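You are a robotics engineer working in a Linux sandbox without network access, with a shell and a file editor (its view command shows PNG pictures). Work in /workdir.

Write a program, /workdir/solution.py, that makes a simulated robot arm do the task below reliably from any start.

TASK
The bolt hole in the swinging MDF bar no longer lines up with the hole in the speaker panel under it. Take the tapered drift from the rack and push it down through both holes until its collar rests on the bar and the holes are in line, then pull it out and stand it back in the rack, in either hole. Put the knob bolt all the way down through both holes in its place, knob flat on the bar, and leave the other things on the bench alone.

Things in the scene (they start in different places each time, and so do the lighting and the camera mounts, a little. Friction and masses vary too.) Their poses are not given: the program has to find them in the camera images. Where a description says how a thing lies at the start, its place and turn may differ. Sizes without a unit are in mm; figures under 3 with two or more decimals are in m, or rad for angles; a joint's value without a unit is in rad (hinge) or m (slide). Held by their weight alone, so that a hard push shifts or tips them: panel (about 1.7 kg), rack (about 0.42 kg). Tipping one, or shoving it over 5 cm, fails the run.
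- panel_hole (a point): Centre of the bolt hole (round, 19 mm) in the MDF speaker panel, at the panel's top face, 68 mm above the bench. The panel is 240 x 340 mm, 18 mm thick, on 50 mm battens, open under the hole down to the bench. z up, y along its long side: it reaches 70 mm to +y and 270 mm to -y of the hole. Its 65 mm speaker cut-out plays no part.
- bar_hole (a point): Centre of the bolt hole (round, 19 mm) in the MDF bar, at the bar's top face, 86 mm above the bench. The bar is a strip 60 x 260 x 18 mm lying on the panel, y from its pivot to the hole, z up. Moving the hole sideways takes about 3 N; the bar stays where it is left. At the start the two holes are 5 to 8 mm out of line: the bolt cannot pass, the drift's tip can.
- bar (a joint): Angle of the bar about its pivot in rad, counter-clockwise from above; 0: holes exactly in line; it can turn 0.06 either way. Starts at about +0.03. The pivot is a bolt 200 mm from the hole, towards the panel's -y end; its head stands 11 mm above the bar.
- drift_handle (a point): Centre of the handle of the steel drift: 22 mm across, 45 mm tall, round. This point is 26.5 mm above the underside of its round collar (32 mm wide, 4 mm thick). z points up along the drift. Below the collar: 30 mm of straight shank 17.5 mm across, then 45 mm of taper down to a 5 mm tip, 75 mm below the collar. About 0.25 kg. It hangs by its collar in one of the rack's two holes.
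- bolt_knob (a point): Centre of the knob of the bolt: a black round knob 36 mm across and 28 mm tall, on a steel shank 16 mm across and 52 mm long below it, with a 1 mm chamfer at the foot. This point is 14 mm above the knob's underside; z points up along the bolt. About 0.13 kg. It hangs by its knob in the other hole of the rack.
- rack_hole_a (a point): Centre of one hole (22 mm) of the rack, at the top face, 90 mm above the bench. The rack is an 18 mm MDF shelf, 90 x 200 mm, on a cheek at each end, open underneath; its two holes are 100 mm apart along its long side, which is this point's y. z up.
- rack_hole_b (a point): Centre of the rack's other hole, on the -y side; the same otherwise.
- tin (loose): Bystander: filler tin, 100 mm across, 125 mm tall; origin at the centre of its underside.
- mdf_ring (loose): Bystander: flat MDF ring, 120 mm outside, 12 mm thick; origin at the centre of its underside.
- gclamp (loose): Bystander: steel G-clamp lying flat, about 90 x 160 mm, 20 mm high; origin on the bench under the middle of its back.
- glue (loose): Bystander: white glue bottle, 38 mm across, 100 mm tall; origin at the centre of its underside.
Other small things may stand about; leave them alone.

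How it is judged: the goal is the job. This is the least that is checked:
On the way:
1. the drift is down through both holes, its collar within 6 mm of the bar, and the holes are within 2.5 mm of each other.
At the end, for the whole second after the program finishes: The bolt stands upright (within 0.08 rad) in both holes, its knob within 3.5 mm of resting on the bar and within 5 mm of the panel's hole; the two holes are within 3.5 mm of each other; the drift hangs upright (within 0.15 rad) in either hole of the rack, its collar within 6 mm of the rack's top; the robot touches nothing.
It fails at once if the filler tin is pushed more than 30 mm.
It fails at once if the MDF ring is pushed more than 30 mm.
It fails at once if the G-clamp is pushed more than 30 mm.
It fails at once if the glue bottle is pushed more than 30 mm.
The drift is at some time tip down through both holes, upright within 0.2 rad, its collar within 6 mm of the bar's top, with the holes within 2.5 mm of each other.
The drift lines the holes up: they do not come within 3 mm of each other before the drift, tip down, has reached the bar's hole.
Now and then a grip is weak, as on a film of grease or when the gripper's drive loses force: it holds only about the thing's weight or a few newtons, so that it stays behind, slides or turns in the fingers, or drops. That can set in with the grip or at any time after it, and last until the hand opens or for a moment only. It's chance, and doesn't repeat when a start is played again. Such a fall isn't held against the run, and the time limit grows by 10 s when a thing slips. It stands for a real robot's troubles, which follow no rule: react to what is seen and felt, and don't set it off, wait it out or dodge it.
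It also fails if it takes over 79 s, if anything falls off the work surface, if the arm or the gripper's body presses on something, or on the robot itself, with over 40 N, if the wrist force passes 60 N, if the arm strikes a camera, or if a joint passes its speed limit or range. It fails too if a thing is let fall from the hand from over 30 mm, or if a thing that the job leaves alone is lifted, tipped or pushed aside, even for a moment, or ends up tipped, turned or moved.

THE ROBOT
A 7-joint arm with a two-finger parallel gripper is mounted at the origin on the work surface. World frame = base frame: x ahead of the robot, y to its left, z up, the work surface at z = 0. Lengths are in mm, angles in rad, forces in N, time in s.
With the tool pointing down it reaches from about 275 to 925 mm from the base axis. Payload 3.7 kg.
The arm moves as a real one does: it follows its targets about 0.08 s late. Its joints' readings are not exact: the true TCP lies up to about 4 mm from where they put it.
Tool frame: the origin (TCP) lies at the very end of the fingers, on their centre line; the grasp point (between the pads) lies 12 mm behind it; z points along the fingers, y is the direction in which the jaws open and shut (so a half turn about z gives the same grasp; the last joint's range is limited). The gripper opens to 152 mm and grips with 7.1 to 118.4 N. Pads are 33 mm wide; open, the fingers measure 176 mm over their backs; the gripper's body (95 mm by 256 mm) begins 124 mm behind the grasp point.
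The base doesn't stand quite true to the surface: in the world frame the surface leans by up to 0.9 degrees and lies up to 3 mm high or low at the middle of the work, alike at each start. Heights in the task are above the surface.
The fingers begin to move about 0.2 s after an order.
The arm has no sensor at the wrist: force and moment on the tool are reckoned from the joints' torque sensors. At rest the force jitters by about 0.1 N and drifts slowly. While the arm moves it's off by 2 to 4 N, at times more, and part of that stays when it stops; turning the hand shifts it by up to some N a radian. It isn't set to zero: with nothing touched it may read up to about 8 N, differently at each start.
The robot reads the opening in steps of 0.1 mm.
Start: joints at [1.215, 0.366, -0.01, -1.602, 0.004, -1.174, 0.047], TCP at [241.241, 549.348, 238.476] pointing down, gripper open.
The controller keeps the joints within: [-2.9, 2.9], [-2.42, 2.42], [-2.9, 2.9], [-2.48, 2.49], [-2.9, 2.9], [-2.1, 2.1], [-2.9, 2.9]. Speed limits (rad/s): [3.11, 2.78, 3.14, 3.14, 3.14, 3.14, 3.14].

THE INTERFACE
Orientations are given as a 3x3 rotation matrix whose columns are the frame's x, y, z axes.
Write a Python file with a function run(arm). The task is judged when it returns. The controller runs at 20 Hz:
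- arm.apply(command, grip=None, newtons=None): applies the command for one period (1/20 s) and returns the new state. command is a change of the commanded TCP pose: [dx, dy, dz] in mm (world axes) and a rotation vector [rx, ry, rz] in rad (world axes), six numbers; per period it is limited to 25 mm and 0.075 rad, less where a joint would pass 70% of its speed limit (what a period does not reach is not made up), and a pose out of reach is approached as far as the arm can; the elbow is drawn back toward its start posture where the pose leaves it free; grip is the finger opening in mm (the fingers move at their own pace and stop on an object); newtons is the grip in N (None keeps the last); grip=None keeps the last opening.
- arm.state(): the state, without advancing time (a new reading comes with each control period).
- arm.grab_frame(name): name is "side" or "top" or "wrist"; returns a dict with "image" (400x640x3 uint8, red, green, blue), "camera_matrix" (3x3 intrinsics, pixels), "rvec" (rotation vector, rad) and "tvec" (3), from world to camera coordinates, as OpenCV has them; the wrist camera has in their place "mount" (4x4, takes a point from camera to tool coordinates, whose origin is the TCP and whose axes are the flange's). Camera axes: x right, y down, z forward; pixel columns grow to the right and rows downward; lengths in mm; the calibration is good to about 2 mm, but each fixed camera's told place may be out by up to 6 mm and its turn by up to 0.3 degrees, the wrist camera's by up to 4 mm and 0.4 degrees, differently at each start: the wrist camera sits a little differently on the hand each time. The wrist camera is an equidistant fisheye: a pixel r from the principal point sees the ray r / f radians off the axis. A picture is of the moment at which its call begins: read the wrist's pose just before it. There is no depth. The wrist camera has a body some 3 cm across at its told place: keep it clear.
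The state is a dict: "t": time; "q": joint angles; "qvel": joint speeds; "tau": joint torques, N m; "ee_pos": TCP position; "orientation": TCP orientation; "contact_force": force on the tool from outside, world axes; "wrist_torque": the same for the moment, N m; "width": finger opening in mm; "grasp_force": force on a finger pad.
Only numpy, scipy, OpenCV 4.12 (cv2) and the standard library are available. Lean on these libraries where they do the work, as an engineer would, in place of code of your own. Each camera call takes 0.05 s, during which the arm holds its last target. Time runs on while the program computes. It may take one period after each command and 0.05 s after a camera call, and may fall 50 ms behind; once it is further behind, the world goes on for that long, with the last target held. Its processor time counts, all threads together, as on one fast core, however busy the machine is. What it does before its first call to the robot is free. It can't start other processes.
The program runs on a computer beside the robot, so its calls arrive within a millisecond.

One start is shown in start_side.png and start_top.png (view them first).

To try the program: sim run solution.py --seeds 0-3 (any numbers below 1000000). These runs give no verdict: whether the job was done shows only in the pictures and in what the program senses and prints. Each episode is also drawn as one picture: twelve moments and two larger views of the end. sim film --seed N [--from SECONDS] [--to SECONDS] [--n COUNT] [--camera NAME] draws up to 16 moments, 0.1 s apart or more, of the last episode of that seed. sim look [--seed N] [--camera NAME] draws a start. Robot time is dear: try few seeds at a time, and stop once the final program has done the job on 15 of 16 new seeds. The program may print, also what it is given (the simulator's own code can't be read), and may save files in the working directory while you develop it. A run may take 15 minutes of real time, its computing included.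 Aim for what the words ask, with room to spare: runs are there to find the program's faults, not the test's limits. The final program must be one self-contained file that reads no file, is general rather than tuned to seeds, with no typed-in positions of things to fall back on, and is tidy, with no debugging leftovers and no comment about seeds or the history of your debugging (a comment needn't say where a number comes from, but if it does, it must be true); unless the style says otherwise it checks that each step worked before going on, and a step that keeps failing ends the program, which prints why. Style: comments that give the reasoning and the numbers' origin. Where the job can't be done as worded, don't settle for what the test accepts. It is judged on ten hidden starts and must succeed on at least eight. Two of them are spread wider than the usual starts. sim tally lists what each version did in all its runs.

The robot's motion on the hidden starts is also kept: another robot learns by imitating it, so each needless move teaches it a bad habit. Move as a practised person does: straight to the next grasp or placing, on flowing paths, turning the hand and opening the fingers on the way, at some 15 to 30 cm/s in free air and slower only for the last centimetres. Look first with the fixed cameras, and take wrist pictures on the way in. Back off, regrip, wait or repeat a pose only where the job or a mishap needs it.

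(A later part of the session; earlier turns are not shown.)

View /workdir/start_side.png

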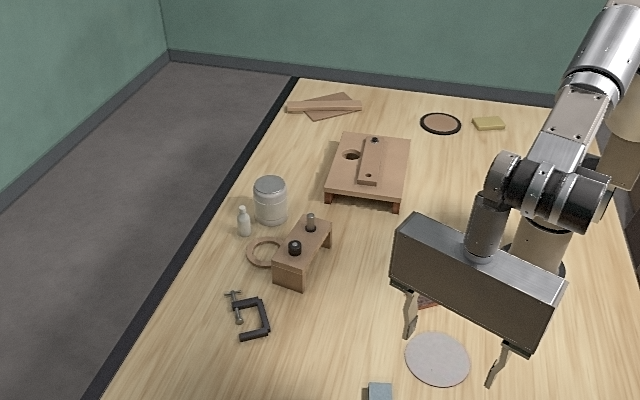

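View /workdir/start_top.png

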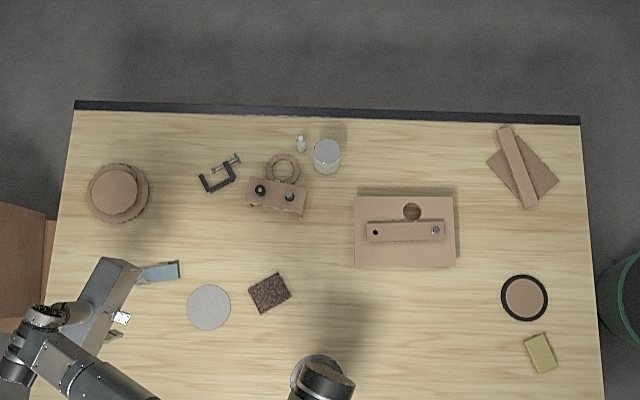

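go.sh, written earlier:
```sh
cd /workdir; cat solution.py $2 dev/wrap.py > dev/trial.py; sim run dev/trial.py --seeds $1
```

```bash
cd /workdir && sed -n 1,560p solution.py
```

```bash
cd /workdir && sed -n 560,1140p solution.py; cat dev/f_drop.py dev/f_log.py dev/go.sh
```

```text
"""Line up the bar with the drift, rack the drift, and put the knob bolt in its place.

The top camera gives the layout to about 15 mm. The wrist camera, calibrated on the fingertips,
refines each target on the way in by fitting known outlines to image edges. Hole and held tool are
measured by the same camera with the hand turned the same way, so what is left of the camera's and
the arm's errors is common to both and drops out. Every insertion ends on touch, and the height of
that touch tells whether the tool is home. A tool that slips is seated and gripped afresh; one that
falls is looked for, stood in the rack and used from there.

Units are mm, rad, N and s. A tool's "seat" is the centre of the underside of its collar or knob.
"""
from collections import deque
from dataclasses import dataclass

import cv2
import numpy as np
from scipy import ndimage
from scipy.optimize import least_squares
from scipy.spatial.transform import Rotation

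cv2.setNumThreads(1)  # processor time is counted over all threads

DT = 0.05
UP = np.array([0.0, 0.0, 1.0])

# From the task's description.
RACK_TOP, BAR_TOP, PANEL_TOP, BOARD = 90.0, 86.0, 68.0, 18.0
HOLE_RADIUS, RACK_PITCH, PIVOT_DISTANCE = 9.5, 100.0, 200.0
START_OFFSET = 6.5  # middle of the 5 to 8 mm by which the holes start out of line
PAD_HALF = 16.5

FAST = 270.0  # mm/s in free air; a period that makes up for a picture still stays under 25 mm
CRUISE_HEIGHT = 140.0  # of a carried tool's tip: clears the tallest bystander, the 125 mm tin
HOVER = 66.0  # of the fingertips above a hole: clears the drift's 49 mm head with a rounded corner
# The pads hold about twice this, many times the drift's 2.5 N, yet a blocked tool slides in them:
# the arm is stiff (some 20 N/mm) and would otherwise pass the wrist's 60 N before it could stop.
GRIP_FORCE = 20.0
GREY_CORE = 0.75  # share of a lying tool's width that looks grey; its flanks mirror the wood
LEAN = np.pi / 4  # a lying tool is turned upright half by the pick's lean and half by the placing's


@dataclass(frozen=True)
class Tool:
    """A round tool. Heights are above its seat.

    A rim is (height, radius, direction from the camera's side, half angle, points). Rim radii are
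    those of the edges that show in wrist pictures, a little under the sizes because of bevels.
    """
    name: str
    width: float  # of the head, where it is gripped
    height: float
    shank: float
    grip_at: float  # height of the fingertips in an upright grip
    entry_speed: float
    centring: tuple  # depths of the tip between which it moves over to the panel hole's axis
    rims: tuple  # as it stands in a hole
    held_rims: tuple  # as it shows between the fingers
    sections: tuple  # (lower height, its radius, upper height, its radius), tip first
    holds: tuple  # (height, width) at which it can be taken when lying
    balance: float  # height of its centre of mass, reckoned from its sizes and weight


DRIFT = Tool("drift", 22.0, 49.0, 75.0, grip_at=13.0, entry_speed=70.0, centring=(15.0, 45.0),
             rims=((49.0, 9.8, 0.0, np.pi, 20), (2.0, 15.8, 0.0, 1.5, 20)),
             held_rims=((48.6, 10.4, np.pi, 1.0, 12), (49.0, 10.0, 0.0, 0.9, 8), (4.0, 15.8, 0.0, 0.6, 12),
                        (4.0, 10.6, 0.0, 0.8, 8), (-75.0, 2.5, 0.0, 1.2, 3)),
             sections=((-75, 2.5, -30, 8.75), (-30, 8.75, 0, 8.75), (0, 16, 4, 16), (4, 11, 49, 11)),
             holds=((23.0, 22.0), (-19.0, 17.5), (-36.0, 17.5)), balance=4.0)
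BOLT = Tool("bolt", 36.0, 28.0, 52.0, grip_at=7.0, entry_speed=45.0, centring=(3.0, 15.0),
            rims=((28.0, 7.05, 0.0, np.pi, 20), (27.0, 17.1, np.pi, 1.9, 20)),
            held_rims=((28.0, 7.05, 0.0, np.pi, 16), (27.0, 17.1, np.pi, 0.9, 10), (26.0, 17.5, 0.0, 0.9, 10),
                       (1.0, 17.1, 0.0, 0.9, 10), (-51.0, 7.6, 0.0, 0.7, 4)),
            sections=((-52, 8, 0, 8), (0, 17.7, 28, 17.7)),
            holds=((10.0, 36.0), (-21.0, 16.0), (-38.0, 16.0)), balance=-11.0)


class Failure(Exception):
    """The job cannot go on; the message says why."""


class Lost(Exception):
    """The tool is not in the fingers, or not in the hole, where it should be."""


# ---------------------------------------------------------------------------------------- geometry
# An outline is an array of rows [point, unit tangent].

def unit(v):
    return v / np.linalg.norm(v)


def level(angle):
    return np.array([np.cos(angle), np.sin(angle), 0.0])


def bearing(v):
    return np.arctan2(v[1], v[0])


def nearest_turn(angle, to, period=2 * np.pi):
    return angle + period * np.round((to - angle) / period)


def flat_distance(a, b):
    return np.hypot(a[0] - b[0], a[1] - b[1])


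def attitude(yaw, pitch=0.0):
    """The hand pointing down with its camera toward `yaw`, then pitched about its jaw axis."""
    cy, sy, cp, sp = np.cos(yaw), np.sin(yaw), np.cos(pitch), np.sin(pitch)
    return np.array([[cy * cp, sy, -cy * sp], [sy * cp, -cy, -sy * sp], [-sp, 0.0, -cp]])


def turn_between(before, after):
    return Rotation.from_matrix(after @ before.T).as_rotvec()


def make_pose(rotation, origin):
    pose = np.eye(4)
    pose[:3, :3], pose[:3, 3] = rotation, origin
    return pose


def apply_pose(pose, points):
    return points @ pose[:3, :3].T + pose[:3, 3]


def segment(a, b, count):
    a, b = np.array(a, float), np.array(b, float)
    return np.hstack([a + np.linspace(0, 1, count)[:, None] * (b - a), np.tile(unit(b - a), (count, 1))])


def arc(centre, radius, count, middle=0.0, half=np.pi, axes=np.eye(3)[:2]):
    angle = middle + half * (2 * np.arange(count) + 1 - count) / count
    c, s = np.cos(angle), np.sin(angle)
    return np.hstack([centre + radius * np.column_stack([c, s]) @ axes, np.column_stack([-s, c]) @ axes])


def placed(outline, rotation, origin):
    return np.hstack([outline[:, :3] @ rotation.T + origin, outline[:, 3:] @ rotation.T])


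def rim_outline(rims, seat, facing=0.0):
    return np.vstack([arc(seat + height * UP, radius, count, facing + middle, half)
                      for height, radius, middle, half, count in rims])


def standing_outline(tool, seat, picture):
    return rim_outline(tool.rims, seat, bearing(picture.eye - seat))


def lying_axis(lie):
    """A lie is [seat x, y, z, heading, slope]; its axis runs from tip to head."""
    return np.cos(lie[4]) * level(lie[3]) + np.sin(lie[4]) * UP


def lying_outline(tool, lie, picture, margin):
    """Points `margin` outside the grey of a lying tool: each section's flanks and both end rims."""
    seat, axis = lie[:3], lying_axis(lie)
    view = picture.eye - seat
    side = unit(np.cross(axis, view))
    parts = [segment(seat + (low + 1) * axis + sign * max(GREY_CORE * r_low + margin, 0) * side,
                     seat + (high - 1) * axis + sign * (GREY_CORE * r_high + margin) * side, (high - low) // 5 + 1)
             for low, r_low, high, r_high in tool.sections for sign in (-1, 1)]
    away = np.cross(axis, side) * np.sign(axis @ view + 1e-9)
    for (height, radius), sign in ((tool.sections[0][:2], -1), (tool.sections[-1][2:], 1)):
        parts.append(arc(seat + (height + sign * margin) * axis, radius, 8, 0.0, 0.6,
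                         np.array([sign * away, side])))
    return np.vstack(parts)[:, :3]


# ------------------------------------------------------------------------------------------ vision

class Picture:
    """A camera frame with its pose. `hand` is the tool pose for a wrist (fisheye) frame."""

    # Edges are sought in brightness and in red minus blue, which parts grey steel from brown wood
    # of equal brightness. The square root keeps edges in shadow comparable with lit ones.
    ROOT = np.sqrt(np.arange(256, dtype=np.float32) + 8)
    MIX = np.float32([[1 / 3, 1 / 3, 1 / 3], [1.5, 0, -1.5]])

    def __init__(self, frame, hand=None, mount=None):
        self.image, self.matrix, self.hand = frame["image"], frame["camera_matrix"], hand
        if hand is None:
            self.pose = np.linalg.inv(make_pose(Rotation.from_rotvec(frame["rvec"]).as_matrix(), frame["tvec"]))
        else:
            self.pose = hand @ mount
        self.eye = self.pose[:3, 3]
        self.tones = cv2.GaussianBlur(cv2.transform(cv2.LUT(self.image, self.ROOT), self.MIX), (5, 5), 0.7)

    def project(self, points):
        c = (points - self.eye) @ self.pose[:3, :3]
        if self.hand is None:
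            scale = 1 / c[..., 2]
        else:
            r = np.hypot(c[..., 0], c[..., 1]) + 1e-9
            scale = np.arctan2(r, c[..., 2]) / r
        return self.matrix[:2, 2] + self.matrix[0, 0] * c[..., :2] * scale[..., None]

    def trace(self, outline):
        """Pixels of an outline and its unit normals in the image."""
        pixels = self.project(outline[..., :3])
        along = self.project(outline[..., :3] + 0.1 * outline[..., 3:]) - pixels
        along /= np.linalg.norm(along, axis=-1, keepdims=True)
        return pixels, along[..., ::-1] * [1, -1]

    def sample(self, pixels, plane=None):
        return cv2.remap(self.tones if plane is None else plane, pixels.astype(np.float32), None, cv2.INTER_LINEAR)

    def support(self, outlines):
        """For each of many outlines, the share (0 to 1) that lies on an edge."""
        pixels, normals = self.trace(outlines)
        step = self.sample(pixels + 0.8 * normals) - self.sample(pixels - 0.8 * normals)
        return np.tanh(np.hypot(step[..., 0], step[..., 1]) / 0.8).mean(-1)

    def best_shift(self, pixels, normals, reach):
        """The shift of up to `reach` pixels that lays most of an outline on edges, and that share."""
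        low = np.floor(pixels.min(0)).astype(int) - reach - 1
        size = np.ceil(pixels.max(0)).astype(int) + reach + 2 - low
        crop = cv2.warpAffine(self.tones, np.float32([[1, 0, -low[0]], [0, 1, -low[1]]]), tuple(size),
                              flags=cv2.INTER_NEAREST, borderMode=cv2.BORDER_REPLICATE)
        gx, gy = cv2.Sobel(crop, -1, 1, 0, scale=1 / 8), cv2.Sobel(crop, -1, 0, 1, scale=1 / 8)
        score = 0
        for (u, v), (nx, ny) in zip(np.rint(pixels).astype(int) - low, normals.astype(np.float32)):
            window = np.s_[v - reach:v + reach + 1, u - reach:u + reach + 1]
            g = gx[window] * nx + gy[window] * ny
            score = score + np.tanh(np.hypot(g[..., 0], g[..., 1]) / 0.5)  # no one edge outvotes the rest
        v, u = np.unravel_index(score.argmax(), score.shape)
        return np.array([u - reach, v - reach]), score.max() / len(pixels)

    def edges(self, pixels, normals, reach):
        """The steepest point along each normal, and a weight that is 0 where there is no edge."""
        steps = np.arange(-reach - 0.75, reach + 0.76, 0.25)
        at = (pixels[:, None] + steps[:, None] * normals[:, None]).astype(np.float32)
        profile = cv2.remap(self.tones, at, None, cv2.INTER_CUBIC)
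        slope = np.linalg.norm(profile[:, 4:] - profile[:, :-4], axis=2)
        peak = slope.argmax(1)
        k, rows = peak.clip(1, slope.shape[1] - 2), np.arange(len(pixels))
        a, b, c = slope[rows, k - 1], slope[rows, k], slope[rows, k + 1]
        offset = steps[k + 2] + 0.125 * ((a - c) / np.minimum(a - 2 * b + c, -1e-6)).clip(-1, 1)
        return pixels + offset[:, None] * normals, (peak == k) * np.clip((b - 0.1) / 0.4, 0, 1)

    def greyness(self):
        """1 where a pixel is grey or black, 0 where it is as brown as the wood that fills the view."""
        colour = cv2.GaussianBlur(self.image.astype(np.float32), (3, 3), 0)
        warmth = (colour[..., 0] - colour[..., 2]) / (colour.sum(2) + 30)
        return np.clip((0.82 - warmth / np.percentile(warmth[::8, ::8], 70)) / 0.4, 0, 1).astype(np.float32)


def fit_outline(pictures, model, spread, reach):
    """Fit model(x, picture) to the edges; x starts at 0 and is expected within `spread` of it.

    Returns x and a quality: 1 if all of the outline lies exactly on clear edges, about 0.2 by chance.
    """
    x = np.zeros(len(spread))
    for stage, (window, tolerance) in enumerate(((2.0, 1.5), (1.5, 0.6), (1.25, 0.4))):
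        matches = []
        for picture in pictures:
            pixels, normals = picture.trace(model(x, picture))
            if stage == 0 and reach:
                pixels = pixels + picture.best_shift(pixels, normals, reach)[0]
            found, weight = picture.edges(pixels, normals, window)
            weight = weight / (1 + ((found - pixels) ** 2).sum(1) / tolerance ** 2)
            matches.append((picture, found, normals, weight))

        def misfit(x):  # an edge is good to about a quarter of a pixel
            return np.concatenate([weight * ((picture.project(model(x, picture)[:, :3]) - found) * normals).sum(1) / 0.25
                                   for picture, found, normals, weight in matches] + [x / spread])

        x = least_squares(misfit, x, method="lm", ftol=1e-2, xtol=1e-3).x
    return x, np.mean([weight.mean() for *_, weight in matches])


def locate(picture, outline, reach):
    """The level shift that brings an outline onto its edges, and the fit's quality."""
    shift, quality = fit_outline([picture], lambda x, _: outline + [*x, 0, 0, 0, 0], [30, 30], reach)
    return np.append(shift, 0), quality


def fit_lying(tool, lie, picture, spread):
    """Shift and turn a lie so that the tool covers grey amid wood; also the contrast, 0 to 1.

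    Edges would not do here: the tool's shadow hugs it and has stronger ones, but it stays brown.
    """
    x, grey = np.zeros(3), picture.greyness()
    moved = lambda x: lie + [x[0], x[1], 0, x[2], 0]
    for blur, margin in ((4.0, 4.0), (1.5, 2.5)):
        plane = cv2.GaussianBlur(grey, (0, 0), blur)

        def inside_and_outside(x):
            return [ndimage.map_coordinates(plane, picture.project(lying_outline(tool, moved(x), picture, m)).T[::-1], float, 1)
                    for m in (-margin, margin)]

        def misfit(x):
            inside, outside = inside_and_outside(x)
            return np.concatenate([(1 - inside) / 0.3, outside / 0.3, x / [spread, spread, spread / 40]])

        x = least_squares(misfit, x, x_scale=[1, 1, 0.02], ftol=1e-3, max_nfev=10).x
    return moved(x), np.subtract(*inside_and_outside(x)).mean()


def calibrate_mount(frame, width):
    """Correct the wrist camera's told place (out by up to 4 mm) from its view of the open fingers."""
    # Each pad's end and rear edge and the finger's front corner, as measured in wrist pictures.
    outline = np.vstack([part for side in (-1, 1) for y in [side * width / 2] for part in (
        segment([12, y, 0], [-11, y, 0], 12),
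        segment([-15.5, y, -5], [-15.5, y, -36], 12),
        segment([16.2, y + 4 * side, 0], [16.2, y + 8 * side, 0], 4))])
    error = lambda x: (cv2.Rodrigues(x[3] * UP)[0], x[:3])
    x, quality = fit_outline([Picture(frame, np.eye(4), frame["mount"])],
                             lambda x, _: placed(outline, *error(x)), [4, 4, 4, 0.01], 10)
    if quality < 0.3:
        print("The fingertips show too faintly to calibrate on; using the wrist camera's told place.")
        return frame["mount"]
    return np.linalg.inv(make_pose(*error(x))) @ frame["mount"]


def hole_offset(picture, centre, across, expected):
    """How far along `across` the panel's hole lies from the bar's, and the contrast of that sign.

    Seen through the bar's hole, the far wall of the panel's hole is a light band between the
    shaded ledge above it and the dark underneath; its two rims lie one and two boards down.
    """
    shifts = expected + np.arange(-2.2, 2.21, 0.1)
    rim = arc(centre, HOLE_RADIUS, 9, bearing(-across), 0.6)[:, :3] + shifts[:, None, None] * across

    def brightening(depth):
        inside, outside = (picture.sample(picture.project(rim - depth * UP + side * across)) for side in (0.7, -0.7))
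        return (inside - outside)[..., 0].mean(1)

    score = brightening(BOARD) - brightening(2 * BOARD)
    return shifts[score.argmax()], score.max()


# A plan of all the bench that the arm can reach ahead of it, in cells a little finer than the
# top camera's pixels (3.3 mm).
CELL = 2.5
PLAN = np.stack(np.meshgrid(np.arange(200, 950, CELL), np.arange(-650, 650, CELL), indexing="ij"), -1)


def plan_view(picture, plane, height, cells=PLAN):
    """`plane` (an image of this picture's size) as it would lie on a level at `height`."""
    return picture.sample(picture.project(np.dstack([cells, np.full(cells.shape[:2], height)])), plane)


def low_spots(plan, radius, surround):
    """The best (score, place) of round spots that are lower than all of a ring around them."""
    steps = np.rint(arc(np.zeros(3), surround / CELL, 8, np.pi / 8)[:, :2]).astype(int)
    ring = np.zeros((2 * steps.max() + 1,) * 2, np.uint8)
    ring[tuple((steps + steps.max()).T)] = 1
    inner, smooth = cv2.GaussianBlur(plan, (0, 0), radius / 2 / CELL), cv2.GaussianBlur(plan, (0, 0), 1.2)
    score = (cv2.erode(smooth, ring) - inner) / (np.maximum(cv2.dilate(smooth, ring), 0) + 10)
    peaks = (score == cv2.dilate(score, np.ones((9, 9), np.uint8))) & (score > 0.1)
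    return sorted(zip(score[peaks], PLAN[peaks]), key=lambda spot: -spot[0])[:12]


def best_pair(firsts, seconds, distance, what):
    """The two clearest spots that lie `distance` apart. The real pairs score 0.5 to 1."""
    pairs = [(min(p, q) + 0.3 * (p + q) - abs(np.linalg.norm(a - b) - distance) / 40, a, b)
             for p, a in firsts for q, b in seconds]
    score, a, b = max(pairs, key=lambda pair: pair[0], default=(0, None, None))
    if score < 0.25:
        raise Failure(f"the {what} was not found in the top camera's picture")
    return a, b


def survey(top):
    """Rough seats of drift and bolt, the bar's hole, and the direction from its pivot to that hole."""
    colour = top.image.astype(np.float32)
    brightness, warmth = colour.mean(2), colour[..., 0] - colour[..., 2]
    # The bar is a dark hole and a grey pivot head; the rack is two grey heads on wood.
    hole, pivot = best_pair(low_spots(plan_view(top, brightness, BAR_TOP), 8, 18),
                            low_spots(plan_view(top, warmth, BAR_TOP + 11), 10, 24), PIVOT_DISTANCE, "bar")
    knob_top = RACK_TOP + BOLT.height
    heads = low_spots(plan_view(top, warmth, knob_top), 14, 32)

    def lightness(xy):  # 12 mm out, the knob is black all round and the thinner drift is not
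        return np.percentile(plan_view(top, brightness, knob_top, arc(np.append(xy, 0), 12, 16)[None, :, :2]), 80)

    bolt, drift = sorted(best_pair(heads, heads, RACK_PITCH, "rack"), key=lightness)
    # The drift's grey spot is mostly its top, some 12 mm above the plan's level.
    drift = drift + (top.eye[:2] - drift) * 12 / (top.eye[2] - knob_top)
    return np.append(drift, RACK_TOP), np.append(bolt, RACK_TOP), np.append(hole, BAR_TOP), unit(hole - pivot)


def lying_template(tool, heading):
    """Correlation kernel for the plan: mean over the lying tool minus mean over a band around it."""
    half = 38  # cells: the drift's 75 mm shank and the band
    mask = np.zeros((2 * half + 1,) * 2, np.uint8)
    axes = np.array([level(heading), level(heading + np.pi / 2)])[:, 1::-1]
    for low, r_low, high, r_high in tool.sections:
        corners = np.array([[low, r_low], [high, r_high], [high, -r_high], [low, -r_low]]) * [1, GREY_CORE] @ axes
        cv2.fillConvexPoly(mask, np.rint(half + corners / CELL).astype(np.int32), 1)
    band = cv2.dilate(mask, np.ones((9, 9), np.uint8)) - mask
    return (mask / mask.sum() - band / band.sum()).astype(np.float32)


class Spot:
    """A hole's centre at its top face. `offset` leads from the bar's hole to the panel's."""

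    def __init__(self, position, offset=0.0):
        self.position, self.offset = np.array(position, float), offset
        self.height, self.spread = self.position[2], 2.5  # the bench lies up to about 3 mm off
        self.rays, self.seen_from, self.known = [], np.inf, False

    def sighted(self, point, picture, lift=0.0, blur=1.0):
        """Take in a sighting of a feature `lift` above the spot, `blur` times as vague as a hole.

        All rays together give the height. The place comes from this ray alone: it is the nearest
        so far, and the arm's readings err by about 1% of the way still to go.
        """
        slope = (picture.eye - point)[:2] / (picture.eye[2] - point[2] - lift)
        self.seen_from, self.known = flat_distance(point, picture.hand[:3, 3]), True
        noise = blur * (0.5 + 0.003 * self.seen_from)
        self.rays.append(np.column_stack([np.eye(2), -slope, point[:2] - slope * point[2]]) / noise)
        rows = np.vstack([np.array([0, 0, 1, self.height]) / self.spread, *self.rays])
        z = np.linalg.lstsq(rows[:, :3], rows[:, 3], rcond=None)[0][2]
        self.position = np.append(point[:2] + slope * (z - point[2]), z)

    def touched(self, point):
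        """A tool has been seated here, which also brings the bar's hole over the panel's."""
        self.position, self.offset = np.append(point[:2], self.position[2]), 0.0
        self.height, self.spread, self.rays = self.position[2], 1.0, []


class Grip:
    """How a tool sits in the hand: its seat in the tool frame and its tilt about the jaw axis."""

    def __init__(self, tool, seat, yaw, tilt=0.0, width=None):
        self.tool, self.yaw, self.tilt, self.width = tool, yaw, tilt, width or tool.width
        self.seat = seat * [1, 0, 1]  # the jaws centre it
        self.upright = abs(tilt) < 0.5
        self.sound = self.upright  # False once it has slipped, or if it was taken lying
        self.rims = rim_outline(tool.held_rims, np.zeros(3))

    def moved(self, x):
        """Seat and tilt after a shift x[:3] and a turn x[3] about the middle of the pads."""
        pads = np.array([0.0, 0.0, -15.0])
        return pads + cv2.Rodrigues(np.array([0.0, x[3], 0.0]))[0] @ (self.seat - pads) + x[:3], self.tilt + x[3]

    def outline(self, picture, x=np.zeros(4)):
        seat, tilt = self.moved(x)
        return placed(self.rims, picture.hand[:3, :3] @ attitude(0.0, tilt), apply_pose(picture.hand, seat))

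    def hides(self, picture, points):
        """Which of the points lie behind the fingers or the held tool."""
        fingers = np.array([[PAD_HALF, side * (self.width / 2 + y), z] for side in (-1, 1) for y, z in ((12, 0), (25, -50))])
        corners = np.vstack([apply_pose(picture.hand, fingers), self.outline(picture)[:, :3]])
        hull = cv2.convexHull(picture.project(corners).astype(np.float32))
        return np.array([cv2.pointPolygonTest(hull, tuple(p), True) > -1.5 for p in picture.project(points)])

    def centre(self, picture):
        """Blend what the approach predicted with what the closed hand shows; both are good to 0.5 mm."""
        x, quality = fit_outline([picture], lambda x, p: self.outline(p, np.array([*x, 0, 0])), [1, 1], 3)
        if quality > 0.25:
            self.seat[:2] += 0.6 * x

    def watch(self, picture):
        """Follow a slide or a turn in the pads, which neither opening nor grip force would show."""
        if not self.upright:
            return
        slides, turns = np.arange(-12.0, self.tool.height - self.seat[2], 1.5), np.arange(-0.48, 0.5, 0.04)
        turned = np.array([self.outline(picture, np.array([0, 0, 0, turn])) for turn in turns])
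        down = np.outer(slides, np.append(picture.hand[:3, 2], np.zeros(3)))
        score = picture.support((turned[:, None] + down[:, None]).reshape(-1, len(self.rims), 6)).reshape(len(turns), -1)
        score -= 0.08 * np.tanh(np.hypot(turns[:, None] / 0.08, slides / 5))  # in doubt, it has not moved
        i, j = np.unravel_index(score.argmax(), score.shape)
        x = np.array([0, 0, slides[j], turns[i]])
        # With a sound grip, glints on the bevels read as up to 3.7 mm and 0.05 rad.
        if abs(x[2]) > 5.5 or abs(x[3]) > 0.07:
            x = x + fit_outline([picture], lambda dx, p: self.outline(p, x + dx), [0.3, 0.5, 3, 0.05], 0)[0]
            if abs(x[2]) > 5.5 or abs(x[3]) > 0.07:
                print(f"The {self.tool.name} has slid {x[2]:.0f} mm and turned {x[3]:.2f} rad in the fingers.")
                self.seat, self.tilt = self.moved(x * [0, 0, 1, abs(x[3]) > 0.04])
                self.sound = False


# ------------------------------------------------------------------------------------------ motion

class Stiction:
    """Feed-forward against joint friction.

    A joint that reverses stands still until its target is twice PLAY away; the controller then
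    works that error off with a time constant of 0.21 s, but only while all joints turn slower than
    0.3 rad/s. Left alone, this swings the hand 5 mm sideways just as the drift starts out of its
    hole. The numbers here were fitted to logged joint angles and TCP poses of this arm.
    """
    AXES = np.array([[0, 0, 1], [0, 1, 0], [0, 0, 1], [0, -1, 0], [0, 0, 1], [0, -1, 0], [0, 0, 1.0]])
    LINKS = np.array([[0, 90, 303.4], [0, 0, 0], [0, -69.8, 550.6], [0, 0, 0], [0, -50.4, 437.1], [0, 0, 0], [0, 0, 410.2]])
    PLAY = 0.88e-3 * np.array([5.5, 6.7, 3.2, 6.1, 5.2, 5.0, 1.3])  # 88%: too much would make it hunt
    PULL = 0.029 * np.array([0, 1, 1, 1, 1, 1, 0])  # per period, toward the start posture

    def __init__(self, posture):
        self.posture, self.sense, self.push = posture, np.zeros(7), np.zeros(7)

    def jacobian(self, q):
        rotation, point, axes, origins = np.eye(3), np.zeros(3), [], []
        for axis, link, angle in zip(self.AXES, self.LINKS, q):
            axes.append(rotation @ axis)
            origins.append(point)
            rotation = rotation @ cv2.Rodrigues(axis * angle)[0]
            point = point + rotation @ link
        return np.vstack([np.cross(axes, point - origins).T, np.transpose(axes)])

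    def offset(self, q, twist):
        """The pose offset that takes up the play for this period's intended move."""
        jacobian = self.jacobian(q)
        pull = self.PULL * (self.posture - q)
        step = pull + np.linalg.pinv(jacobian) @ (twist - jacobian @ pull)
        if np.abs(step).max() < 0.3 * DT:
            self.push *= np.exp(-DT / 0.21)
        sense = np.clip(self.sense + step / 1e-3, -1, 1)  # a reversal counts in full after 2 mrad
        self.push += self.PLAY * (sense - self.sense)
        self.sense = sense
        return jacobian @ self.push


class Hand:
    """Flowing motion through goals [x, y, z, yaw, pitch] that may shift on the way.

    A lead point runs straight from goal to goal. The arm is sent the lead's weighted mean over the
    last 0.4 s, which rounds the corners and ramps the speeds, so moves follow on without a stop.
    """
    BLEND = np.hanning(10)[1:-1] / np.hanning(10).sum()
    TURN_SPEED = 1.0  # rad/s, for the same reason as FAST: 1.5 periods' worth is the 0.075 rad limit

    def __init__(self, arm):
        self.arm, self.state = arm, arm.state()
        self.lead = np.array([*self.position, bearing(self.state["orientation"][:, 0]), 0.0])
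        self.trail = deque([self.lead] * len(self.BLEND), len(self.BLEND))
        self.sent = deque([self.lead] * 3, 3)
        self.commanded = self.lead[:3], attitude(*self.lead[3:])
        self.stiction, self.trim = Stiction(self.state["q"]), np.zeros(3)
        self.opening, self.looked = None, 0.0
        self.mount = calibrate_mount(arm.grab_frame("wrist"), self.state["width"])

    @property
    def position(self):
        return self.state["ee_pos"]

    @property
    def pose(self):
        return make_pose(self.state["orientation"], self.position)

    @property
    def force(self):
        return self.state["contact_force"]

    def reference(self):
        return self.BLEND @ np.array(self.trail)

    def correction(self):
        """Sideways feedback on a point 30 mm ahead of the fingers, where a shank meets its hole."""
        due = 0.4 * self.sent[-2] + 0.6 * self.sent[-3]  # the arm runs 0.08 s, 1.6 periods, late
        error = due[:3] + 30 * attitude(*due[3:])[:, 2] - apply_pose(self.pose, 30 * UP)
        speed = flat_distance(self.sent[-1], self.sent[-3]) / (2 * DT)
        error *= np.array([1, 1, 0]) / (1 + (speed / 60) ** 2)  # at speed, an error is mostly timing
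        self.trim = np.clip(self.trim + 0.05 * error, -1.5, 1.5)
        return self.trim + 0.6 * error
```

```text

    def send(self, target):
        rotation = attitude(*target[3:])
        twist = np.concatenate([(target - self.sent[-1])[:3], turn_between(attitude(*self.sent[-1][3:]), rotation)])
        push = self.stiction.offset(self.state["q"], twist)
        step = target[:3] + push[:3] + self.correction() - self.commanded[0]
        turn = turn_between(self.commanded[1], cv2.Rodrigues(push[3:])[0] @ rotation)
        # Stay inside the controller's limits, so that the commanded pose remains known.
        step *= min(1, 24.5 / (np.linalg.norm(step) + 1e-9))
        turn *= min(1, 0.074 / (np.linalg.norm(turn) + 1e-9))
        self.commanded = self.commanded[0] + step, cv2.Rodrigues(turn)[0] @ self.commanded[1]
        self.state = self.arm.apply(np.concatenate([step, turn]), grip=self.opening, newtons=GRIP_FORCE)
        self.sent.append(target)

    def advance(self, goal, speed):
        gap = goal - self.lead
        periods = np.ceil(max(np.linalg.norm(gap[:3]) / speed, np.linalg.norm(gap[3:]) / self.TURN_SPEED) / DT - 0.2)
        self.lead = goal if periods <= 1 else self.lead + gap / periods
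        self.trail.append(self.lead)
        return periods <= 1

    def step(self, goal, speed):
        arrived = self.advance(goal, speed)
        self.send(self.reference())
        return arrived

    def step_and_look(self, goal, speed):
        """The target is held during a picture, so send the mean of two periods' targets first."""
        self.advance(goal, speed)
        first = self.reference()
        arrived = self.advance(goal, speed)
        self.send((first + self.reference()) / 2)
        self.state = self.arm.state()
        pose, frame = self.pose, self.arm.grab_frame("wrist")
        self.sent.append(self.sent[-1])
        self.state = self.arm.state()
        self.looked = self.state["t"]
        return arrived, Picture(frame, pose, self.mount)

    def look(self):
        return self.step_and_look(self.lead, FAST)[1]

    def move(self, goal, speed, until=None, see=None, every=5):
        """Run the lead to `goal` (or goal()), passing `see` a picture `every` so many periods.

        Returns True if until() ended the move early.
        """
        arrived = False
        while not arrived:
            target = goal() if callable(goal) else goal
            if see and self.state["t"] - self.looked > (every - 0.2) * DT:
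                arrived, picture = self.step_and_look(target, speed)
                see(picture)
            else:
                arrived = self.step(target, speed)
            if until and until():
                return True
        return False

    def settle(self, periods=len(BLEND), until=None):
        """Let the arm catch up with the lead. Returns True if until() came first."""
        return any(self.move(self.lead, FAST, until) for _ in range(periods))

    def stop(self):
        """Brake within a few periods, without the usual 0.4 s run-out."""
        self.lead = self.reference() + 1.5 * (self.sent[-1] - self.sent[-2])
        self.trail = deque([(self.lead + self.reference()) / 2] * 4 + [self.lead] * 4, len(self.BLEND))

    def recoil(self):
        """After a touch, drop the part of the target that lies inside the obstacle."""
        self.lead = np.array([*self.sent[-1][:2], self.position[2] + 0.4, *self.sent[-1][3:]])
        self.trail.extend([self.lead] * len(self.BLEND))

    def feeler(self):
        """A test for having met something, from now on.

        The force reading wanders by some 4 N in motion, so a touch is a quick rise of twice that;
        the two slower limits catch a wedge that builds up.
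        """
        rest, recent = self.force, deque([self.force[2]], 8)

        def touched():
            recent.append(self.force[2])
            change = self.force - rest
            return self.force[2] - np.median(recent) > 8 or change[2] > 18 or np.hypot(*change[:2]) > 25
        return touched


# --------------------------------------------------------------------------------------------- job

class Job:
    def __init__(self, arm):
        self.hand = Hand(arm)
        self.top = Picture(arm.grab_frame("top"))
        drift, bolt, hole, along = survey(self.top)
        self.home = {DRIFT: Spot(drift), BOLT: Spot(bolt)}
        self.place = dict(self.home)  # the hole each tool is in, or was last in
        self.bar, self.ledge_seen = Spot(hole, START_OFFSET), False
        # The bar starts turned counter-clockwise, so the panel's hole lies toward `across`. With
        # the camera on that side it looks at the wall of the panel's hole through the bar's.
        self.along, self.across = np.append(along, 0), np.array([along[1], -along[0], 0.0])
        self.yaw = nearest_turn(bearing(self.across), self.hand.lead[3])
        self.grip, self.identified = None, False

    def above(self, point, height):
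        return np.array([*(point + height * UP), self.yaw, 0.0])

    def holding_at(self, point, height):
        """The hand's goal that has the held tool upright, its seat `height` above `point`."""
        grip = self.grip
        return np.array([*(point + height * UP - attitude(grip.yaw, grip.tilt) @ grip.seat), grip.yaw, grip.tilt])

    def seat(self):
        return apply_pose(self.hand.pose, self.grip.seat)

    def check_held(self):
        state, grip = self.hand.state, self.grip
        if state["width"] < grip.width - 3.5:  # the pads give only 0.5 mm
            raise Lost(f"The {grip.tool.name} has left the fingers.")
        if grip.sound and state["grasp_force"] < 0.6 * GRIP_FORCE:
            print(f"The grip on the {grip.tool.name} has gone slack.")
            grip.sound = False

    # ---- looking

    def identify(self, picture):
        """Check the top camera's telling of drift from bolt, which a glint could fool."""
        spots = list(self.home.values())
        if max(flat_distance(spot.position, picture.hand[:3, 3]) for spot in spots) > 230:
            return

        def match(tools):
            return sum(picture.best_shift(*picture.trace(standing_outline(tool, spot.position, picture)), 18)[1]
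                       for tool, spot in zip(tools, spots))

        if match((BOLT, DRIFT)) > match((DRIFT, BOLT)) + 0.1:
            spots[0].position, spots[1].position = spots[1].position, spots[0].position
        self.identified = True

    def see_tool(self, tool, spot, picture):
        if flat_distance(spot.position, picture.hand[:3, 3]) > 190:
            return
        # A first sighting has to cover the top camera's error; 1 mm is about 1 pixel.
        shift, quality = locate(picture, standing_outline(tool, spot.position, picture), 8 if spot.known else 25)
        if quality > 0.35:
            # Glints on the drift's bevel shift its outline by up to 1 mm; the knob's cap is crisp.
            spot.sighted(spot.position + shift, picture, tool.height / 2, 3.0 if tool is DRIFT else 1.0)

    def see_bar(self, picture):
        bar = self.bar
        distance = flat_distance(bar.position, picture.hand[:3, 3])
        rim = arc(bar.position, HOLE_RADIUS - 0.1, 32)  # a dark hole looks 0.1 mm smaller
        rim = rim[~self.grip.hides(picture, rim[:, :3])]
        if distance > 200 or len(rim) < 14:
            return
        shift, quality = locate(picture, rim, 11 if bar.known else 22)
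        if quality < 0.4:
            return
        before = bar.position
        bar.sighted(bar.position + shift, picture)
        if self.ledge_seen:  # the bar may have swung; the heavy panel has not
            bar.offset -= (bar.position - before) @ self.across
        far_wall = bar.position + (bar.offset - HOLE_RADIUS) * self.across - BOARD * UP
        if distance < 60 and not self.grip.hides(picture, far_wall[None])[0]:
            offset, contrast = hole_offset(picture, bar.position, self.across, bar.offset)
            if contrast > 0.7:  # the band gives 1.3 or more
                bar.offset, self.ledge_seen = offset, True

    def standing_height(self, tool, spot, picture):
        """How far the tool stands proud of this hole, or None if it is not in it."""
        if flat_distance(spot.position, picture.hand[:3, 3]) > 190:
            return None
        # Only the bar's two holes can catch a tool half way.
        heights = np.arange(0.0, tool.shank - 12 if spot is self.bar else 1, 2)
        scores = [picture.best_shift(*picture.trace(standing_outline(tool, spot.position + h * UP, picture)),
                                     2 if h else 5)[1] - 0.05 * (h > 0) for h in heights]
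        proud = heights[np.argmax(scores)]
        top = arc(spot.position + (proud + tool.height) * UP, 4, 8)[None, :, :3]  # steel on both tools
        grey = picture.sample(picture.project(top), picture.greyness()).mean()
        # A standing tool scores 0.7 to 0.95, an empty hole about 0.3.
        return proud if max(scores) + 0.2 * grey > 0.65 else None

    # ---- the steps of the job

    def close_on(self, width):
        hand = self.hand
        hand.opening = 0.0
        hand.settle(20, until=lambda: hand.state["grasp_force"] > GRIP_FORCE / 2 or hand.state["width"] < width + 0.3)

    def grasp(self, tool, spot):
        """Come in over the standing tool, looking on the way, and close on its head."""
        hand = self.hand
        hand.opening = tool.width + 26
        spot.seen_from = np.inf

        def see(picture):
            if not self.identified:
                self.identify(picture)
            self.see_tool(tool, spot, picture)

        if flat_distance(hand.lead, spot.position) > 15 or abs(hand.lead[3] - self.yaw) + abs(hand.lead[4]) > 0.6:
            hover = lambda: self.above(spot.position, HOVER)
            hand.move(hover, FAST, until=lambda: flat_distance(hand.lead, spot.position) < 150)
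            hand.move(hover, FAST, see=see, every=4)
            hand.move(lambda: self.above(spot.position, tool.height + 4), 140, see=see, every=3)
        # The fingers go round the head only once they are open and it has been seen from close by.
        for _ in range(12):
            if spot.seen_from < 45 and hand.state["width"] > tool.width + 15:
                break
            see(hand.step_and_look(self.above(spot.position, hand.lead[2] - spot.position[2]), 100)[1])
        else:
            raise Lost(f"The {tool.name} is not to be seen in its hole.")
        touched = hand.feeler()
        slow_from = min(tool.grip_at + 12, hand.lead[2] - spot.position[2])
        if (hand.move(lambda: self.above(spot.position, slow_from), 140, touched, see, 4)
                or hand.move(self.above(spot.position, tool.grip_at), 80, touched) or hand.settle(3, touched)):
            hand.recoil()
        self.close_on(tool.width)
        picture = hand.look()
        self.grip = Grip(tool, apply_pose(np.linalg.inv(picture.hand), spot.position), self.yaw)
        self.check_held()
        if hand.state["width"] > tool.width + 3:
            raise Lost(f"The fingers have not closed on the {tool.name}'s head.")
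        self.grip.centre(picture)

    def release(self):
        hand, width = self.hand, self.grip.width
        hand.opening = width + 26
        hand.settle(20, until=lambda: hand.state["width"] > width + 1)
        self.grip = None

    def draw(self):
        """Lift the tool straight out of its hole. If it slips, seat it, let go and return False."""
        hand, grip = self.hand, self.grip
        spot, start = self.place[grip.tool], hand.lead
        lifted = lambda height: start + [0, 0, height, 0, 0]
        slipping = lambda: self.check_held() or not grip.sound
        # Slower while the straight shank is in the hole; 18 mm over, as the next corner is cut.
        if not (hand.move(lifted(35), 100, slipping, grip.watch, 5)
                or hand.move(lifted(grip.tool.shank + 18), 190, slipping, grip.watch, 6)):
            return True
        hand.stop()
        touched = hand.feeler()
        if hand.move(lifted(10), 60, touched) or hand.move(start, 30, touched) or hand.settle(5, touched):
            hand.recoil()
            if hand.position[2] - start[2] > grip.tool.height - grip.tool.grip_at:  # more than it can have slid
                self.put(spot)
        self.release()
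        return False

    def entry(self, spot, rise):
        """The tip `rise` above the hole, aimed at the middle of what is open through both boards."""
        return self.holding_at(spot.position + spot.offset / 2 * self.across, self.grip.tool.shank + rise)

    def carry(self, spot):
        """Arch over to a hole, watching the grip and, at the bar, measuring both holes."""
        hand, grip = self.hand, self.grip
        start = self.place[grip.tool].position
        heading, length = level(bearing(spot.position - start)), flat_distance(spot.position, start)
        height = max([CRUISE_HEIGHT] + [at.position[2] + other.height + 20 for other, at in self.place.items()
                                        if other is not grip.tool and 0 < (at.position - start) @ heading < length])

        def see(picture):
            grip.watch(picture)
            if spot is self.bar:  # a rack hole is known from the tool that stood in it
                self.see_bar(picture)

        spot.seen_from = np.inf
        # Full height within 45 mm of either hole, as the other tool stands only 100 mm off.
        for point, every in ((start + 45 * heading, 9), (spot.position - 160 * heading, 9), (spot.position - 50 * heading, 4)):
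            if (point - hand.lead[:3]) @ heading > 10:
                hand.move(lambda: self.holding_at(point * [1, 1, 0], height + grip.tool.shank),
                          FAST, self.check_held, see, every)
        hand.move(lambda: self.entry(spot, 32), 220, self.check_held, see, 3)
        hand.move(lambda: self.entry(spot, 12), 110, self.check_held, see, 3)
        for _ in range(6):
            if spot is not self.bar or spot.seen_from < 70:
                return
            see(hand.step_and_look(self.entry(spot, 30), 100)[1])
        raise Failure("the bar's hole is not to be seen from the wrist")

    def insert(self, spot, nudge):
        """Lower the tool until it touches; True if that is with its seat on the board."""
        hand, grip = self.hand, self.grip
        tool = grip.tool
        touched = hand.feeler()
        resisted = lambda: self.check_held() or touched()

        def aim(height):  # the shank takes the bar along to the panel hole's axis
            share = np.interp(tool.shank - height, tool.centring, (0.5, 1.0))
            return self.holding_at(spot.position + nudge + share * spot.offset * self.across, height)

        # Past the two rims that could stop the tip, then briskly, then gently onto the seat. The
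        # last goal lies deep enough to push a tool home that slides up in the fingers.
        entry_speed, brisk = (tool.entry_speed, 80) if grip.sound else (30, 45)
        legs = [(tool.shank - tool.centring[0], entry_speed), (tool.shank - BOARD - 5, entry_speed),
                (tool.shank - tool.centring[1], brisk), (8, brisk), (3, 35), (-tool.grip_at - 3, 16)]
< truncated lines 298-345 >
        Returns False if the bolt had to go back to the rack because the holes are out of line.
        """
        lost = False
        for _ in range(7):
            try:
                standing = self.recover(tool) if lost else self.place[tool]
                lost = False
                if self.grip and not self.grip.sound:
                    self.release()  # a weak grip may last until the hand opens
                if not self.grip:
                    self.grasp(tool, standing)
                goal = spot
                if self.place[tool] is not spot:
                    if not self.draw():
                        continue
                    self.carry(spot)
                    # The drift leaves at most 1.5 mm; beyond 3 mm the bolt cannot pass.
                    if tool is BOLT and abs(spot.offset) > 3:
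                        print(f"The holes are {spot.offset:.1f} mm out of line again.")
                        self.place[tool], goal = spot, self.home[tool]
                        self.carry(goal)
                self.put(goal)
                if not keep:
                    self.leave()
                return goal is spot
            except Lost as mishap:
                print(mishap)
                lost = True
        raise Failure(f"the {tool.name} keeps slipping")

    def run(self):
        for _ in range(2):
            self.transfer(DRIFT, self.bar, keep=True)
            self.ledge_seen = True
            self.transfer(DRIFT, self.home[DRIFT])
            if self.transfer(BOLT, self.bar):
                self.hand.settle()
                print("Done: the bolt is seated through both holes and the drift is back in the rack.")
                return
        raise Failure("the bar does not stay in line")

    # ---- a tool that has left the fingers

    def recover(self, tool):
        """Find the tool, stand it in the rack if it lies about, and return where it stands."""
        hand = self.hand
        hand.stop()
        self.grip, hand.opening = None, tool.width + 26
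        hand.settle(10)  # the fingers open and the tool comes to rest
        near = hand.position
        for _ in range(4):
            picture = hand.look()
            for spot in (self.home[tool], self.bar):
                proud = self.standing_height(tool, spot, picture)
                if proud is not None:
                    self.place[tool] = spot
                    return Spot(spot.position + proud * UP) if proud else spot
            lie = self.find_lying(tool, near)
            if self.stand_up(tool, lie):
                return self.home[tool]
            near = self.lay_on_panel(tool, lie)
        raise Failure(f"the fallen {tool.name} does not come to lie where it can be stood up")

    def top_at(self, points, tool=None):
        """Height of panel, bar, rack or the tool other than `tool` under each point; else 0."""
        a, b = (spot.position for spot in self.home.values())
        panel_hole = self.bar.position + self.bar.offset * self.across
        blocks = [(panel_hole - 100 * self.along, self.along, 170, 120, PANEL_TOP),
                  (self.bar.position - 100 * self.along, self.along, 130, 30, BAR_TOP),
                  (panel_hole - PIVOT_DISTANCE * self.along, self.along, 15, 15, BAR_TOP + 11),
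                  ((a + b) / 2, level(bearing(a - b)), 100, 45, RACK_TOP)]
        blocks += [(spot.position, self.along, 20, 20, spot.position[2] + other.height)
                   for other, spot in self.place.items() if tool and other is not tool]
        top = np.zeros(points.shape[:-1])
        for centre, direction, half_length, half_width, height in blocks:
            local = np.abs((points[..., :2] - centre[:2]) @ attitude(bearing(direction))[:2, :2])
            top = np.maximum(top, height * (local <= [half_length + 3, half_width + 3]).all(-1))
        return top

    def rested(self, tool, lie):
        """The lie with the height and slope that bring its centre of mass lowest on what is under it.

        Also tells whether that is one flat face.
        """
        along, radius = np.vstack([np.linspace(section[:2], section[2:], 8) for section in tool.sections]).T
        sides = np.array([-0.8, -0.4, 0.0, 0.4, 0.8])[:, None]
        top = self.top_at(lie[:3] + along[:, None] * level(lie[3]) + (sides * radius)[..., None] * level(lie[3] + np.pi / 2))
        if lie[2] < PANEL_TOP / 2:  # on the bench, perhaps partly under a board
            top = np.zeros_like(top)
        needed = (top + radius * np.sqrt(1 - sides ** 2)).max(0) + self.bar.position[2] - BAR_TOP
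        slopes = np.linspace(-0.8, 0.8, 161)
        heights = (needed - np.outer(slopes, along)).max(1)
        best = np.argmin(heights + slopes * tool.balance)
        return np.array([*lie[:2], heights[best], lie[3], np.arctan(slopes[best])]), np.ptp(top) == 0

    def search(self, tool, picture, near):
        """The lie that best fits what is grey within 300 mm of `near` and was wood at the start."""
        i, j = np.rint((near[:2] - PLAN[0, 0]) / CELL).astype(int)
        cells = PLAN[max(i - 120, 0):i + 120, max(j - 120, 0):j + 120]
        grey, grey_before = picture.greyness(), cv2.dilate(self.top.greyness(), np.ones((5, 5), np.uint8))
        grey[int(picture.project(apply_pose(picture.hand, np.array([PAD_HALF + 2, 0, 0])))[1]):] = 0  # the hand itself
        raised = (self.top_at(cells) > 0).astype(np.uint8)
        margin = np.ones((25, 25), np.uint8)  # a seat may overhang an edge, or lie under it, by 30 mm
        fits = []
        for height, allowed in ((16.0, 1 - cv2.erode(raised, margin)), (BAR_TOP + 10, cv2.dilate(raised, margin))):
            plan = plan_view(picture, grey, height, cells) * (1 - plan_view(self.top, grey_before, height, cells))
            headings = np.arange(24) * np.pi / 12
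            scores = np.array([cv2.filter2D(plan, -1, lying_template(tool, heading), borderType=cv2.BORDER_CONSTANT) * allowed
                               for heading in headings])
            k, row, column = np.unravel_index(scores.argmax(), scores.shape)
            for flip in (0, 1):  # the coarse plan can take head for tip
                seat = cells[row, column] + flip * (tool.height - tool.shank) * level(headings[k])[:2]
                lie = np.array([*seat, height, headings[k] + flip * np.pi, 0.0])
                fits.append(fit_lying(tool, self.rested(tool, lie)[0], picture, 12))
        # From above, lying flat and leaning on an edge look alike; flat is the likelier.
        lie, contrast = max(fits, key=lambda fit: fit[1] + 0.08 * self.rested(tool, fit[0])[1])
        if contrast < 0.4:  # lying tools give 0.5 or more, other things about 0.3 at most
            return None
        return fit_lying(tool, self.rested(tool, lie)[0], picture, 12)[0]

    def find_lying(self, tool, near):
        """Look down on where the tool fell."""
        hand = self.hand
        yaw = hand.lead[3]
        hand.move(np.array([*hand.lead[:2], max(hand.lead[2], RACK_TOP + HOVER + 15), *hand.lead[3:]]), 200)
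        for back in (50, 200, -80):  # the camera sees ahead of the hand; its body hides what is behind
            point = near - back * level(yaw)
            point = point * max(1, 330 / np.hypot(*point[:2]))  # the arm reaches in to 275 mm
            hand.move(np.array([*point[:2], 240.0, yaw, 0.0]), FAST)
            hand.settle(5)
            lie = self.search(tool, hand.look(), near)
            if lie is not None:
                return lie
        raise Failure(f"the fallen {tool.name} is not to be found")

    def lying_grasp(self, tool, lie, hold, yaw, pitch):
        """The hand's goal for closing on a lying tool at `hold`, or None if something is in the way."""
        height, width = hold
        side = width / 2 + 9
        # Fingertips, finger roots, their carriages and the gripper's body, in the tool frame.
        parts = [(PAD_HALF, (side, side + 12), 0), (22, (side, side + 22), -55),
                 (25, (0, side + 30, side + 60), -118), (48, (0, 32, 64, 96, 128), -136)]
        shape = np.array([[x, sign * y, z] for half, ys, z in parts for x in (-half, 0, half) for y in ys for sign in (-1, 1)])
        centre = lie[:3] + height * lying_axis(lie)
        points = shape @ attitude(yaw, pitch).T + centre
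        rise = max(-7.0, (self.top_at(points, tool) + 3 - points[:, 2]).max())
        # Upright fingers must reach below the axis; leaning ones have a corner that does.
        if rise > (4 if pitch else -2):
            return None
        return np.array([*(centre + rise * UP), yaw, pitch])

    def take_lying(self, tool, lie, goal, width):
        """Close on the lying tool, with a last correction from the camera on the way in."""
        hand = self.hand
        hand.opening = width + 18
        hand.move(goal + [0, 0, max(45, RACK_TOP + HOVER - goal[2]), 0, 0], FAST)
        hand.move(goal + [0, 0, 35, 0, 0], 150)
        hand.settle(5)
        closer, contrast = fit_lying(tool, lie, hand.look(), 5)
        if contrast > 0.3:
            side = level(lie[3] + np.pi / 2)  # sideways only: lengthways the hand's shadow misleads
            shift = np.append(np.clip((closer - lie)[:3] @ side, -7, 7) * side, [0, 0])
            lie, goal = lie + shift, goal + shift
        touched = hand.feeler()
        if hand.move(goal + [0, 0, 10, 0, 0], 70, touched) or hand.move(goal, 25, touched) or hand.settle(4, touched):
            hand.recoil()
        self.close_on(width)
        hand.settle(2)
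        axis = hand.pose[:3, :3].T @ lying_axis(lie)
        self.grip = Grip(tool, apply_pose(np.linalg.inv(hand.pose), lie[:3]), goal[3], np.arctan2(-axis[0], -axis[2]), width)
        self.check_held()

    def stand_up(self, tool, lie):
        """Take the head with the hand leaning over it, and stand the tool in its rack hole.

        Returns False, having done nothing, unless the tool lies flat on top of a board, where
        the leaning gripper clears the bystanders, and roughly across the line from the base:
        leaning along that line takes the wrist out of its range.
        """
        hand, spot = self.hand, self.home[tool]
        yaw = nearest_turn(lie[3] + np.pi, bearing(lie))
        # The pads' corners, 12 mm from the TCP along the axis, have to clear the rack's top.
        goal = self.lying_grasp(tool, lie, (tool.grip_at + 9, tool.width), yaw, -LEAN)
        if goal is None or lie[2] < PANEL_TOP or not self.rested(tool, lie)[1] or abs(np.cos(lie[3] - bearing(lie))) > 0.65:
            return False
        self.take_lying(tool, lie, goal, tool.width)
        self.grip.yaw = nearest_turn(bearing(spot.position) + np.pi / 2, yaw, np.pi)
        hand.move(hand.lead + [0, 0, 20, 0, 0], 80, self.check_held)
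        hand.move(np.array([*hand.lead[:2], self.entry(spot, 70)[2], *hand.lead[3:]]), 200, self.check_held)
        hand.move(self.entry(spot, 70), FAST, self.check_held)
        hand.move(self.entry(spot, 10), 130, self.check_held)
        self.put(spot)
        self.release()
        hand.move(hand.lead + [0, 0, HOVER, 0, 0], 200)
        hand.move(self.above(spot.position, HOVER + 20), FAST)
        return True

    def lay_on_panel(self, tool, lie):
        """Move the tool, taken from above, to the panel's free strip and lay it along the bar."""
        hand = self.hand
        yaw = nearest_turn(lie[3], bearing(lie), np.pi)
        options = [(self.lying_grasp(tool, lie, hold, yaw, 0.0), hold[1]) for hold in tool.holds]
        goal, width = next((option for option in options if option[0] is not None), (None, 0))
        if goal is None:
            raise Failure(f"the {tool.name} has fallen where the fingers cannot get at it")
        self.take_lying(tool, lie, goal, width)
        hand.move(hand.lead + [0, 0, 8, 0, 0], 60, self.check_held)
        ends = lie[:3] + np.outer([-tool.shank - 8, tool.height + 8], lying_axis(lie))
        for end in ends[self.top_at(ends) > lie[2] + 20]:  # an end under an edge is drawn out first
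            hand.move(hand.lead + [*(50 * level(bearing(goal[:3] - end))), 0, 0], 80, self.check_held)
        height = RACK_TOP + HOVER + 35
        hand.move(np.array([*hand.lead[:2], height, yaw, 0.0]), 180, self.check_held)
        # 80 mm from the hole's line leaves room for the fingers beside the bar, 40 mm from the edge.
        strip = self.bar.position + (self.bar.offset - 80) * self.across - 90 * self.along
        yaw = nearest_turn(bearing(self.along), yaw, np.pi)
        over = lambda z: np.array([*strip[:2], z, yaw, 0.0])
        hand.move(over(height), FAST, self.check_held)
        hand.move(over(PANEL_TOP + 45), 160, self.check_held)
        touched = hand.feeler()
        if (hand.move(over(PANEL_TOP + 22), 60, touched) or hand.move(over(PANEL_TOP - 2), 11, touched)
                or hand.settle(until=touched)):
            hand.recoil()
        self.release()
        return strip


def run(arm):
    try:
        Job(arm).run()
    except Failure as failure:
        print(f"Stopped: {failure}.")

# open the fingers part way along a carry: _DROPS maps bar x -> (tool, from-bar?, fraction)
_done=[]
def _fault(rec,grip,newtons):
    j=_job[0]
    tool,back,frac=_DROPS[min(_DROPS,key=lambda x:abs(x-j.bar.position[0]))]
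    t=j.hand.state['t']
    if not _done and j.grip and j.grip.tool is tool and (j.place[tool] is j.bar)==back:
        a=j.place[tool].position;b=(j.home[tool] if back else j.bar).position
        if flat_distance(j.hand.position,a)>frac*flat_distance(a,b):_done.append(t);print('%.2f inject'%t)
    if _done and t<_done[0]+.24:return tool.width+3,newtons
    return grip,newtons
_DROPS={547:(DRIFT,False,.25),590:(DRIFT,False,.65),495:(BOLT,False,.3),472:(BOLT,False,.6)}

def _trace(cls,name,show=lambda *a:''):
    f=getattr(cls,name)
    def g(self,*a,**k):
        r=f(self,*a,**k);print('%.2f'%self.hand.state['t'],name,r if r is not None else '',show(self,*a));return r
    setattr(cls,name,g)
_last={}
_rc=Hand.recoil
def _recoil(self):
    _last['p']=apply_pose(self.pose,_job[0].grip.seat) if _job[0].grip else self.position;_last['f']=self.force;_rc(self)
Hand.recoil=_recoil
_job=[];_ji=Job.__init__
def _init(self,arm):_job.append(self);_ji(self,arm);print('layout',self.bar.position,self.home[DRIFT].position,self.home[BOLT].position)
Job.__init__=_init
_trace(Job,'grasp',lambda s,t,sp:f"{t.name} {sp.position} n={len(sp.rays)} seat {s.grip.seat}")
_trace(Job,'carry',lambda s,sp:f"{sp.position} off {sp.offset:.1f} ledge {s.ledge_seen} from {sp.seen_from:.0f}")
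_trace(Job,'insert',lambda s,sp,n:f"{_last['p']} F {_last['f']} nudge {n}")
_trace(Job,'standing_height');_trace(Job,'search');_trace(Job,'stand_up');_trace(Job,'lay_on_panel');_trace(Job,'take_lying',lambda s,*a:f"{s.grip.seat} {s.grip.tilt:.2f} w {s.hand.state['width']:.1f} {s.hand.position}")
cd /workdir; cat solution.py $2 dev/wrap.py > dev/trial.py; sim run dev/trial.py --seeds $1
```

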